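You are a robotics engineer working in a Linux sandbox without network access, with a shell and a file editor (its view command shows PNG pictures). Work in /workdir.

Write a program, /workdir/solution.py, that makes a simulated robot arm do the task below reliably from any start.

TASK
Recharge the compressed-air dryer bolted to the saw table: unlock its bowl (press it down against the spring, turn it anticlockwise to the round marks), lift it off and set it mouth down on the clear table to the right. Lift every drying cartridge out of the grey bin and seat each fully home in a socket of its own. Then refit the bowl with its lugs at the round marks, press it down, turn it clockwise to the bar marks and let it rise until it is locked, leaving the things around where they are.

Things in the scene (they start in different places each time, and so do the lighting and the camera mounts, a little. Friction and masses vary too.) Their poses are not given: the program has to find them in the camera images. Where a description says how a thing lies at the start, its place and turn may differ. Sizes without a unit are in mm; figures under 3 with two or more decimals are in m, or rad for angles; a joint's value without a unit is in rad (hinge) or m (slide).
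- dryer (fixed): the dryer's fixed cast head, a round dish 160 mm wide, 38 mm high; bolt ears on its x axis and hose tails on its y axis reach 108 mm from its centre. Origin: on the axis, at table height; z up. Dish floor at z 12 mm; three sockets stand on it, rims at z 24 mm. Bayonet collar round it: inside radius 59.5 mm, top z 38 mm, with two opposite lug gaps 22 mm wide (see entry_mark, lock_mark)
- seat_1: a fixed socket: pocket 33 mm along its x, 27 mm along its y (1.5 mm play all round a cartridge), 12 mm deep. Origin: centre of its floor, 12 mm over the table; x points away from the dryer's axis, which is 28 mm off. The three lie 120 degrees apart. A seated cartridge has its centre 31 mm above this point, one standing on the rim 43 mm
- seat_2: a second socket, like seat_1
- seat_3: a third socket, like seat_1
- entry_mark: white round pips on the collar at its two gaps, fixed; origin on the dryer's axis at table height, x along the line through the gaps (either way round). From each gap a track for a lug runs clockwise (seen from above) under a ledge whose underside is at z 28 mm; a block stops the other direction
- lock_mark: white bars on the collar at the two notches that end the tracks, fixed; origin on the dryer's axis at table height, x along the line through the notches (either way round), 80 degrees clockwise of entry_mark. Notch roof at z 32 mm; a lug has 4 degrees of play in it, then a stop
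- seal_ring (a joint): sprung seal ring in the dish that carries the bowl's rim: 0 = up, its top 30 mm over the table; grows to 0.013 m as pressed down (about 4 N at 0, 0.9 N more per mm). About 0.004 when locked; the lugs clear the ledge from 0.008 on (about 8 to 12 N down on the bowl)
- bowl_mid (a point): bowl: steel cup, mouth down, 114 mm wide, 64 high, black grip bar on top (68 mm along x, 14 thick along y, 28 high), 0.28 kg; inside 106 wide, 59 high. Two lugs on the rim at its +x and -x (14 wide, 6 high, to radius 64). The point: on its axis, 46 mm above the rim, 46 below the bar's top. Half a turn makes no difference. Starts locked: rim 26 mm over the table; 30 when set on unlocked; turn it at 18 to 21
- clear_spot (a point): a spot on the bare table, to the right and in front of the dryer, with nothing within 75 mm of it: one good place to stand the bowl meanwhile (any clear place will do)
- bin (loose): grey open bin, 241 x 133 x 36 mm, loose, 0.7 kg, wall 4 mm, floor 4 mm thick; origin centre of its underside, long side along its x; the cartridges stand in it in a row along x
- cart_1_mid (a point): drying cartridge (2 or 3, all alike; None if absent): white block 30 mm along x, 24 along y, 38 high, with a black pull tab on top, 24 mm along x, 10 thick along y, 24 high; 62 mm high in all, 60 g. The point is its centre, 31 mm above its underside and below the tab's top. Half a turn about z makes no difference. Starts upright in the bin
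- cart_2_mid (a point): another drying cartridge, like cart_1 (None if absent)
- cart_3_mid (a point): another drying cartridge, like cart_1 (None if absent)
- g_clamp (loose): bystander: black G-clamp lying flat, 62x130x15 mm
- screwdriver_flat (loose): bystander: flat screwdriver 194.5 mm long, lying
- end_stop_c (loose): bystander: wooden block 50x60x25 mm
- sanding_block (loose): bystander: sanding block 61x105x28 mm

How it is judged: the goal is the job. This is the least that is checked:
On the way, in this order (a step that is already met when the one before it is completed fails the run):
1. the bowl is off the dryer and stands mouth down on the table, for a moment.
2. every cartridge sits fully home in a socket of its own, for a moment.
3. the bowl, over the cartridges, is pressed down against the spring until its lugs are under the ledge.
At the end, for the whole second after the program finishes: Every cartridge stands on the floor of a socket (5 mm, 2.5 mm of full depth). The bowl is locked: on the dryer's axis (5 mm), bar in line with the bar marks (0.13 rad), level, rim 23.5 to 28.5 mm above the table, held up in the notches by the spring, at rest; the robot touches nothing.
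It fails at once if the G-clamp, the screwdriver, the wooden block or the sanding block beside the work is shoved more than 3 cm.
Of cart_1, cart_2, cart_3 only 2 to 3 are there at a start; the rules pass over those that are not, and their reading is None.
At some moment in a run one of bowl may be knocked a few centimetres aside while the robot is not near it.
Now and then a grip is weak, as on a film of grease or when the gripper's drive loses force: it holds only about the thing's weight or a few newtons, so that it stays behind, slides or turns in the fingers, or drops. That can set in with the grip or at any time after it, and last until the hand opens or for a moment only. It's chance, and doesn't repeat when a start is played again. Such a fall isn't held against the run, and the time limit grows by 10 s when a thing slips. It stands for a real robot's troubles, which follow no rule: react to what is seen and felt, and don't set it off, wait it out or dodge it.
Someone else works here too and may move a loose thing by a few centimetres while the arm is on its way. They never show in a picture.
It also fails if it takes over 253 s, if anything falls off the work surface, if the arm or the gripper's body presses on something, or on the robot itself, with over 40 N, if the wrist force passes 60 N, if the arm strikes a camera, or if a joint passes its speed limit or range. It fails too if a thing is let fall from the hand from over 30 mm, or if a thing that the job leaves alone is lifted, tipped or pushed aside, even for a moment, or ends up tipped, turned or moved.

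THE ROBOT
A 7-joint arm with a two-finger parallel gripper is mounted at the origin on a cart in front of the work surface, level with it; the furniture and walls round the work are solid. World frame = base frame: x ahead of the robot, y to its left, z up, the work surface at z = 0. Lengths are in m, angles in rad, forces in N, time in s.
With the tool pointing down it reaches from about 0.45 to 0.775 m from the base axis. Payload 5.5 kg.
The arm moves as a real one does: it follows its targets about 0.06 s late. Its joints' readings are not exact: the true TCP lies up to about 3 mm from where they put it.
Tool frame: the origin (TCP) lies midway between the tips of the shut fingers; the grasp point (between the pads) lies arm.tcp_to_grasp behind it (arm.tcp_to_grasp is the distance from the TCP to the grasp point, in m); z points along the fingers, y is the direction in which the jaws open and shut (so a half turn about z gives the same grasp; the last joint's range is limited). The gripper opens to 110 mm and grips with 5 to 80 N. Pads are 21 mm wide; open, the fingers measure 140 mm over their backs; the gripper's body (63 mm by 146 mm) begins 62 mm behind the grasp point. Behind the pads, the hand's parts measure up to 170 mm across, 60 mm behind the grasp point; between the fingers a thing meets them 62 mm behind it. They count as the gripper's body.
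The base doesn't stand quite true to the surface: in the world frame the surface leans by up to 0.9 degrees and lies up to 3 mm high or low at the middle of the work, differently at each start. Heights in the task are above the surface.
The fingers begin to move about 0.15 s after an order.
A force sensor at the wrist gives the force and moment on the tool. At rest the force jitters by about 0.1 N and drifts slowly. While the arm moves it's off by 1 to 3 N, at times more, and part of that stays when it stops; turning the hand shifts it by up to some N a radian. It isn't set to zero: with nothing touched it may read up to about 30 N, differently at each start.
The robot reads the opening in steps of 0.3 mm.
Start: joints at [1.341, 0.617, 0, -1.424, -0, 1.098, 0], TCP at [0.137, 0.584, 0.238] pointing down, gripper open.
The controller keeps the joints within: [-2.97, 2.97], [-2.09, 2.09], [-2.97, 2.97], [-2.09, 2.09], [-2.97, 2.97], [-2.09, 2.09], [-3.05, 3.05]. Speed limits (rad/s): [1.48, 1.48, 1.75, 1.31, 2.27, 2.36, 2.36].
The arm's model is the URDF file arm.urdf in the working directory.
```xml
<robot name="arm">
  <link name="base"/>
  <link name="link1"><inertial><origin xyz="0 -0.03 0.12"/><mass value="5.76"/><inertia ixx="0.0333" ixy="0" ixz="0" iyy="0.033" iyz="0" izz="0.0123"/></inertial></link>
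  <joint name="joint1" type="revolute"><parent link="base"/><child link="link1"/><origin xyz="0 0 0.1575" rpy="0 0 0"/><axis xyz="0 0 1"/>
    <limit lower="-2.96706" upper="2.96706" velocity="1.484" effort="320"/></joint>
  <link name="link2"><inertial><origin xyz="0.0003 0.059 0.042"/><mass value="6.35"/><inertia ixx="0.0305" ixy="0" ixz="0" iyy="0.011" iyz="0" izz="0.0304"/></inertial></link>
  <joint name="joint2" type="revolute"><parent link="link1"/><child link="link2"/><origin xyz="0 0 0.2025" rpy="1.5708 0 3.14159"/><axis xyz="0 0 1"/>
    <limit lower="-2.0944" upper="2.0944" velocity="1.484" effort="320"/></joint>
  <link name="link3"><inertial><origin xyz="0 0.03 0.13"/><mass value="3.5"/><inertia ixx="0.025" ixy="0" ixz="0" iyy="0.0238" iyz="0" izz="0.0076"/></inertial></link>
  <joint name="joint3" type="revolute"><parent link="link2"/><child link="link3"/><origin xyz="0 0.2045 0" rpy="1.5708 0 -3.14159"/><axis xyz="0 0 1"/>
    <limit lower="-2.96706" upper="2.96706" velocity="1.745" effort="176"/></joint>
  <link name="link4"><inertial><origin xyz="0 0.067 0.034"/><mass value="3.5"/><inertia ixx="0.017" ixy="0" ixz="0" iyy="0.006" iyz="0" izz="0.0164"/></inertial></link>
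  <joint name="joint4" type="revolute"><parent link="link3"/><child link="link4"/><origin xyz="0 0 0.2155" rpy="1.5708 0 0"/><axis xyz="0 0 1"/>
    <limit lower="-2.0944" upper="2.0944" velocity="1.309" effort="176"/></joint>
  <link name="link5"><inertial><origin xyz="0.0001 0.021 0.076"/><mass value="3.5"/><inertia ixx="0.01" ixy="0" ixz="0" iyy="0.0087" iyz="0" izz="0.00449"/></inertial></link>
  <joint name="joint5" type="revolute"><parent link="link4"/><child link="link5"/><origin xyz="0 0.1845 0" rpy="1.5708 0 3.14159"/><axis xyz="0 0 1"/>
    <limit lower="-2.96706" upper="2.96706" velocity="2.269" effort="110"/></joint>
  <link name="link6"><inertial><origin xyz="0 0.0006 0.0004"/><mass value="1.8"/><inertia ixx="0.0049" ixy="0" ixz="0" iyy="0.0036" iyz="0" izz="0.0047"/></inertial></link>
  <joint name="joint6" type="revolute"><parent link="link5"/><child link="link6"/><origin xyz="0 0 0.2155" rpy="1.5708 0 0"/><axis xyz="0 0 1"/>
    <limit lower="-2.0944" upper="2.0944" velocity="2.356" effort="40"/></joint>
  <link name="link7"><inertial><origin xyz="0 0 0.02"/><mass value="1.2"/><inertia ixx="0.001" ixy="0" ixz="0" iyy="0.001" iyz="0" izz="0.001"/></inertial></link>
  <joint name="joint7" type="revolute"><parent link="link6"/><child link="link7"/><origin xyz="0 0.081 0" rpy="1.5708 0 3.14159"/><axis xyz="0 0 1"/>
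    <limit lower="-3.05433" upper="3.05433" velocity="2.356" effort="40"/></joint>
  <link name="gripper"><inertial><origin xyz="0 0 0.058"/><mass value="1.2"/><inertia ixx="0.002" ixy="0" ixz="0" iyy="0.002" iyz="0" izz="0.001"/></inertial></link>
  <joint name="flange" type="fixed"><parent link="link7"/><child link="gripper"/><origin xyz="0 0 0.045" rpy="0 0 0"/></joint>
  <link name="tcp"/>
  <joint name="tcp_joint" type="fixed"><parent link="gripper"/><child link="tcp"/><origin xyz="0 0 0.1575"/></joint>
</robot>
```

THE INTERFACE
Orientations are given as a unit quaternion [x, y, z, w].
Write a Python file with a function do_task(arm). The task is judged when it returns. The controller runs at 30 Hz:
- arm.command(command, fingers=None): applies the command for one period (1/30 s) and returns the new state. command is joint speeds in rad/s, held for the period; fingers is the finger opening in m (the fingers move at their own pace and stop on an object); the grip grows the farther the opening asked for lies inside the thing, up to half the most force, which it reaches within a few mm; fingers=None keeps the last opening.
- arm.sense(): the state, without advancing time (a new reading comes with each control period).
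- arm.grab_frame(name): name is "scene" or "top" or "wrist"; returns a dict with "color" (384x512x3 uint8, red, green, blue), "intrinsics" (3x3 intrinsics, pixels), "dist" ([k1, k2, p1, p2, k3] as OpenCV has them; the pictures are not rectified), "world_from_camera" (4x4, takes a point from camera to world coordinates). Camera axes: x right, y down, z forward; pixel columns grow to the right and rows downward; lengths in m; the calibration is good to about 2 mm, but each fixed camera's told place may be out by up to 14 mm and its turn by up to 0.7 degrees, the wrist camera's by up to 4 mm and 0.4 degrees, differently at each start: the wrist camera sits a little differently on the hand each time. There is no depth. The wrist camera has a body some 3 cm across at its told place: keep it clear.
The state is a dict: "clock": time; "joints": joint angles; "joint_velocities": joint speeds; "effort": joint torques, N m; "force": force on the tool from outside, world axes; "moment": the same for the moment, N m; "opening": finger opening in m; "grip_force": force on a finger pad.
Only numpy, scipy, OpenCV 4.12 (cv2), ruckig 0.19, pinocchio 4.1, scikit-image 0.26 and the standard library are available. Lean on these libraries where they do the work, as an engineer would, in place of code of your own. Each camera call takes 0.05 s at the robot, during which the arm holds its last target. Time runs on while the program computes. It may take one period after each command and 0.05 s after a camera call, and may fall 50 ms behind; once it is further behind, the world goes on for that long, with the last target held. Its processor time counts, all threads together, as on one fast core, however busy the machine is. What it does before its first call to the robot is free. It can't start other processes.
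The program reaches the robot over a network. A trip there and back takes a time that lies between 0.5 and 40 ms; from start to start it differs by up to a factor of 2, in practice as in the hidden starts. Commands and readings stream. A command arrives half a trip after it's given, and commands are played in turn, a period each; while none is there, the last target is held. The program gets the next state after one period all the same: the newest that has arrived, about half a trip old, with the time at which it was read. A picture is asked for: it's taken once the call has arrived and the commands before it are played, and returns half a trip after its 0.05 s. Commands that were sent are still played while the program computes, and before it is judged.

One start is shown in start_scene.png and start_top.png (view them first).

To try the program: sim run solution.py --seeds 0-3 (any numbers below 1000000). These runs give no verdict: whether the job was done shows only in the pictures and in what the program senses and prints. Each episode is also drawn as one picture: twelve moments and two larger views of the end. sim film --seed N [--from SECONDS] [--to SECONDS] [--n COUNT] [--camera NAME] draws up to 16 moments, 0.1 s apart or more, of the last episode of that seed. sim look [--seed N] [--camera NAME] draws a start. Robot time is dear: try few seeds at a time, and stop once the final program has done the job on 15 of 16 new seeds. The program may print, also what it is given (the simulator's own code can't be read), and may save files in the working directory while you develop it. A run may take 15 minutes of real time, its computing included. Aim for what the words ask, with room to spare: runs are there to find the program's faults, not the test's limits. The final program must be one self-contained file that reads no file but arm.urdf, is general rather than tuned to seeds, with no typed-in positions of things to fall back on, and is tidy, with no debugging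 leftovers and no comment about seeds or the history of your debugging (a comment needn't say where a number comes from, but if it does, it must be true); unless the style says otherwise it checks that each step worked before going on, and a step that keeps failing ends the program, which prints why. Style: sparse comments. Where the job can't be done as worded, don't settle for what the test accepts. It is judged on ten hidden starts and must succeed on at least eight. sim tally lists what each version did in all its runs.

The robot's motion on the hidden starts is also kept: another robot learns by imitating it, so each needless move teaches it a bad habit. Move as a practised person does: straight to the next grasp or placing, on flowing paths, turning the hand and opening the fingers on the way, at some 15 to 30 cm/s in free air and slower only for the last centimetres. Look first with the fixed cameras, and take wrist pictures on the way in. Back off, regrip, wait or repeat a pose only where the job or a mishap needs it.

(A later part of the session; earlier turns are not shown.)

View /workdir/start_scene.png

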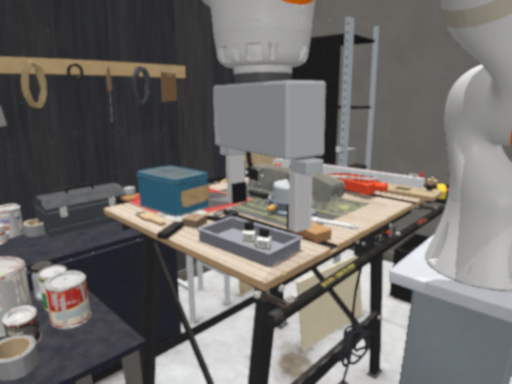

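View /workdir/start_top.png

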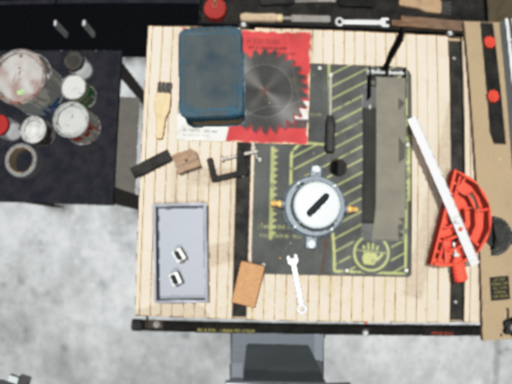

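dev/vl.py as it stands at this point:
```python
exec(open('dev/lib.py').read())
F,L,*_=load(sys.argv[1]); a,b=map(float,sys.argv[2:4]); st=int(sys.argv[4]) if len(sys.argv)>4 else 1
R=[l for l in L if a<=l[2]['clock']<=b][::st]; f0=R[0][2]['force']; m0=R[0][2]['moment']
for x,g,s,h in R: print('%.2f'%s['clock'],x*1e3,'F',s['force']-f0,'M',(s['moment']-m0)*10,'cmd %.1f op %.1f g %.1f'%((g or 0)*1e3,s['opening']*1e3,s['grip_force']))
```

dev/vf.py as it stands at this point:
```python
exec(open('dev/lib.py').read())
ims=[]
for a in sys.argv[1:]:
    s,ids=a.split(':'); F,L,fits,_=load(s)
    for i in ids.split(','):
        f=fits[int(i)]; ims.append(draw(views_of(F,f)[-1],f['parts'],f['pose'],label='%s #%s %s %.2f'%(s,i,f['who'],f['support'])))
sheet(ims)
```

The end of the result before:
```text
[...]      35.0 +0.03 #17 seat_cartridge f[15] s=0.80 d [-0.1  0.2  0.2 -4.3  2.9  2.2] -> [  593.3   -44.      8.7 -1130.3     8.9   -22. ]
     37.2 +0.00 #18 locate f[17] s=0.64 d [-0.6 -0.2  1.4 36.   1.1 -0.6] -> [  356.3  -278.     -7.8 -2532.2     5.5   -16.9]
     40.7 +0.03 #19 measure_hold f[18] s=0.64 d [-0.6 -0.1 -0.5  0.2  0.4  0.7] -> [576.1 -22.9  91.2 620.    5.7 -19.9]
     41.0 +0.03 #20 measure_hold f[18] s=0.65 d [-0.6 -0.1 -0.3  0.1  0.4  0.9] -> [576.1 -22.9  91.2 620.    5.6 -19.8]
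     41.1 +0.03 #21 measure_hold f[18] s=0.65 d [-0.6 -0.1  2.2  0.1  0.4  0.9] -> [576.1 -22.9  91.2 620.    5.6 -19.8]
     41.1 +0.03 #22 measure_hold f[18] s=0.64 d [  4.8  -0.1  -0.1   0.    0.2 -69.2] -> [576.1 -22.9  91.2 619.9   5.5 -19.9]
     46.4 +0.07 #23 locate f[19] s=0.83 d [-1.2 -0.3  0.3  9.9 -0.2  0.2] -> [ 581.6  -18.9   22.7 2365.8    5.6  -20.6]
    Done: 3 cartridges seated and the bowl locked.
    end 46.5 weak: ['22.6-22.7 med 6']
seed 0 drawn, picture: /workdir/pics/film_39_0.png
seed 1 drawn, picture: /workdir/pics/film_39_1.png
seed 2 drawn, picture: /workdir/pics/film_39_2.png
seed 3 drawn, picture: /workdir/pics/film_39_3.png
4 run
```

```bash
cd /workdir; python3 dev/vl.py 0 33.9 37.7 3;  python3 dev/vl.py 0 37.2 37.7 1; python3 dev/vf.py 0:9,14,15,28 3:3,18,19,23
```

View /workdir/pics/film_39_3.png

View /workdir/pics/m.png

```text
33.92 [594.6 -53.2 109.1 206.7   4.6  -2. ] F [0. 0. 0.] M [0. 0. 0.] cmd 6.0 op 14.0 g 40.0
34.02 [594.6 -53.2 108.3 206.7   4.6  -2. ] F [-0.2  0.3  1.1] M [ 0.  -0.3 -0. ] cmd 6.0 op 14.0 g 40.0
34.12 [594.6 -53.2 107.2 206.7   4.6  -2. ] F [0.2 0.3 1.2] M [ 0.  -0.2 -0. ] cmd 6.0 op 14.0 g 40.0
34.22 [594.6 -53.2 106.  206.7   4.6  -2. ] F [-0.2  0.3  0.6] M [ 0.1 -0.2 -0.1] cmd 6.0 op 14.0 g 40.0
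34.32 [594.6 -53.2 104.8 206.7   4.6  -2. ] F [0.2 0.2 0.3] M [ 0.1 -0.3 -0. ] cmd 6.0 op 14.0 g 40.0
34.42 [594.6 -53.2 103.6 206.7   4.6  -2. ] F [-0.   0.   0.9] M [-0.  -0.3  0. ] cmd 6.0 op 14.0 g 40.0
34.52 [594.6 -53.2 102.6 206.7   4.6  -2. ] F [0.5 0.4 1.1] M [ 0.1 -0.2  0. ] cmd 6.0 op 14.0 g 40.0
34.62 [594.6 -53.2 101.6 206.7   4.6  -2. ] F [0.1 0.5 0.9] M [ 0.1 -0.3  0.1] cmd 6.0 op 14.0 g 40.0
34.72 [594.6 -53.2  99.7 206.8   4.6  -2. ] F [0.3 0.4 1.8] M [ 0.1 -0.3 -0.1] cmd 6.0 op 14.0 g 40.0
34.82 [594.6 -53.2  97.2 206.8   4.6  -2. ] F [0.1 0.6 1.3] M [ 0.  -0.3  0. ] cmd 6.0 op 14.0 g 40.0
34.92 [594.6 -53.1  94.7 206.8   4.6  -2. ] F [-1.9  0.   5.3] M [-0.7  3.6 -0. ] cmd 6.0 op 14.0 g 40.0
35.02 [594.6 -53.1  92.2 206.9   4.6  -2. ] F [-2.1  0.2  6.7] M [0.2 4.1 0. ] cmd 6.0 op 14.0 g 40.0
35.12 [594.6 -53.1  89.7 206.9   4.6  -2. ] F [0.4 0.6 8.1] M [ 1.3  0.5 -0. ] cmd 6.0 op 14.0 g 40.0
35.22 [594.6 -53.1  87.4 207.    4.6  -2. ] F [-1.2  0.8 10.3] M [ 1.7  2.1 -0.1] cmd 6.0 op 14.0 g 44.6
35.32 [594.6 -53.1  86.3 207.    4.6  -2. ] F [-1.4  0.8 11.9] M [ 1.8  2.6 -0. ] cmd 6.0 op 14.0 g 44.7
35.42 [594.6 -53.1  86.2 202.3   4.6  -2. ] F [-1.6  0.7 12.5] M [1.8 3.  0.2] cmd 6.0 op 14.0 g 44.7
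35.52 [594.6 -53.1  86.2 170.5   4.7  -1.9] F [-1.2  0.6 12.9] M [1.8 2.  4.5] cmd 6.0 op 14.0 g 44.6
35.62 [594.6 -53.1  86.2  99.1   4.8  -1.8] F [-0.2  0.3 13. ] M [ 0.8 -0.2  4. ] cmd 6.0 op 14.0 g 44.6
35.72 [594.6 -53.1  86.2 -10.4   4.9  -1.6] F [-0.2  0.5 12.8] M [ 0.8 -0.7  3.8] cmd 6.0 op 14.0 g 44.6
35.82 [ 594.6  -53.1   86.2 -138.9    5.1   -1.3] F [ 0.2  0.1 12.3] M [ 0.8 -1.1  3.7] cmd 6.0 op 14.0 g 44.6
35.92 [ 594.6  -53.1   86.2 -268.9    5.3   -1.1] F [ 0.  -0.7 13.3] M [ 0.7 -1.8  3.4] cmd 6.0 op 14.0 g 44.7
36.02 [ 594.6  -53.1   86.2 -398.9    5.4   -0.8] F [ 0.1 -1.5 13.2] M [ 0.7 -2.2  3.2] cmd 6.0 op 14.0 g 44.7
36.12 [ 594.6  -53.1   86.2 -528.9    5.6   -0.6] F [-0.4 -1.7 13.1] M [ 0.3 -2.4  3.1] cmd 6.0 op 14.0 g 44.7
36.22 [ 594.6  -53.2   86.2 -658.9    5.8   -0.3] F [-0.8 -2.3 12.6] M [ 0.  -3.   2.8] cmd 6.0 op 14.0 g 44.8
36.32 [ 594.6  -53.2   86.2 -788.9    6.    -0.1] F [-0.  -2.7 12.8] M [-0.1 -3.6  2.6] cmd 6.0 op 14.0 g 44.9
36.42 [ 594.7  -53.2   86.2 -918.8    6.1    0.2] F [-1.3 -1.5 12.4] M [-0.3 -4.1  2.3] cmd 6.0 op 14.0 g 45.0
36.52 [  594.7   -53.2    86.2 -1039.6     6.3     0.4] F [-0.1 -3.5 12.3] M [-1.8 -3.2  2.4] cmd 6.0 op 14.0 g 45.0
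36.62 [  594.7   -53.2    86.2 -1127.9     6.4     0.6] F [-1.6 -1.3 12.9] M [ 0.2 -4.   2.1] cmd 6.0 op 14.0 g 45.1
36.72 [  594.7   -53.2    86.2 -1176.1     6.5     0.7] F [-1.6 -2.9 12.6] M [-1.4 -4.3  2.1] cmd 6.0 op 14.0 g 45.1
36.82 [  594.7   -53.2    86.2 -1189.2     6.5     0.7] F [-1.1 -3.6 12.9] M [-2.8 -4.3  2.2] cmd 6.0 op 14.0 g 45.1
36.92 [  594.7   -53.2    86.3 -1189.5     6.5     0.7] F [-1.  -3.3 13. ] M [-3.  -4.3  2.3] cmd 6.0 op 14.0 g 45.0
37.02 [  594.7   -53.2    87.  -1189.5     6.5     0.7] F [-0.7 -3.3 12.2] M [-3.  -4.9  2.2] cmd 6.0 op 14.0 g 45.0
37.12 [  594.7   -53.2    88.2 -1189.5     6.5     0.7] F [-0.8 -3.4 11.4] M [-3.2 -5.2  2.3] cmd 6.0 op 14.0 g 44.9
37.22 [  594.7   -53.2    89.4 -1189.5     6.5     0.7] F [-0.5 -4.  10.7] M [-3.3 -5.7  1.6] cmd 6.0 op 14.0 g 44.7
37.32 [  594.7   -53.2    90.6 -1189.5     6.5     0.7] F [-0.5 -3.9  9.4] M [-3.4 -6.1  1.1] cmd 6.0 op 14.0 g 44.2
37.42 [  594.7   -53.2    91.7 -1189.5     6.5     0.7] F [-0.2 -3.6  8.5] M [-3.4 -6.5  0.8] cmd 6.0 op 14.0 g 43.8
37.52 [  595.    -53.3    91.5 -1189.4     6.4    -0.1] F [ 0.  -2.8  0.8] M [-1.5 -6.6  0.9] cmd 26.0 op 14.0 g 40.0
37.62 [  595.    -53.3    91.5 -1189.4     6.4    -0.1] F [-2.  -2.8  7.9] M [-1.7 -1.8  0.9] cmd 26.0 op 14.0 g 40.0
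37.22 [  594.7   -53.2    89.4 -1189.5     6.5     0.7] F [0. 0. 0.] M [0. 0. 0.] cmd 6.0 op 14.0 g 44.7
37.25 [  594.7   -53.2    89.8 -1189.5     6.5     0.7] F [-0.1  0.1 -0.5] M [ 0.  -0.1  0. ] cmd 6.0 op 14.0 g 44.6
37.28 [  594.7   -53.2    90.2 -1189.5     6.5     0.7] F [-0.   0.2 -1.1] M [-0.1 -0.1 -0.5] cmd 6.0 op 14.0 g 44.2
37.32 [  594.7   -53.2    90.6 -1189.5     6.5     0.7] F [-0.   0.  -1.2] M [-0.1 -0.4 -0.5] cmd 6.0 op 14.0 g 44.2
37.35 [  594.7   -53.2    91.  -1189.5     6.5     0.7] F [-0.1  0.3 -1.5] M [-0.2 -0.6 -0.4] cmd 6.0 op 14.0 g 44.1
37.38 [  594.7   -53.2    91.3 -1189.5     6.5     0.7] F [ 0.2 -0.  -1.8] M [-0.2 -0.5 -0.8] cmd 6.0 op 14.0 g 43.9
37.42 [  594.7   -53.2    91.7 -1189.5     6.5     0.7] F [ 0.3  0.4 -2.1] M [-0.1 -0.8 -0.8] cmd 6.0 op 14.0 g 43.8
37.45 [  594.7   -53.2    91.9 -1189.5     6.5     0.7] F [  0.5  -0.1 -11.9] M [-0.7 -1.3 -0.7] cmd 6.0 op 14.0 g 40.0
37.48 [  595.    -53.3    91.5 -1189.4     6.4    -0.1] F [  1.7   0.6 -11.8] M [ 1.4 -3.9 -0.8] cmd 6.0 op 14.0 g 40.0
37.52 [  595.    -53.3    91.5 -1189.4     6.4    -0.1] F [ 0.5  1.1 -9.9] M [ 1.8 -1.  -0.8] cmd 26.0 op 14.0 g 40.0
37.55 [  595.    -53.3    91.5 -1189.4     6.4    -0.1] F [-0.9  1.  -2.8] M [ 1.7  3.2 -0.6] cmd 26.0 op 14.0 g 40.0
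37.58 [  595.    -53.3    91.5 -1189.4     6.4    -0.1] F [-1.6  1.2 -2.7] M [ 1.6  3.9 -0.6] cmd 26.0 op 14.0 g 40.0
37.62 [  595.    -53.3    91.5 -1189.4     6.4    -0.1] F [-1.5  1.2 -2.8] M [ 1.6  3.9 -0.7] cmd 26.0 op 14.0 g 40.0
37.65 [  595.    -53.3    91.5 -1189.4     6.4    -0.1] F [-1.6  1.2 -2.5] M [ 1.7  3.9 -0.6] cmd 26.0 op 14.0 g 40.0
37.68 [  595.    -53.3    91.5 -1189.4     6.4    -0.1] F [-1.1  0.8 -7.4] M [ 0.1  4.1 -3. ] cmd 26.0 op 16.8 g 0.0
```

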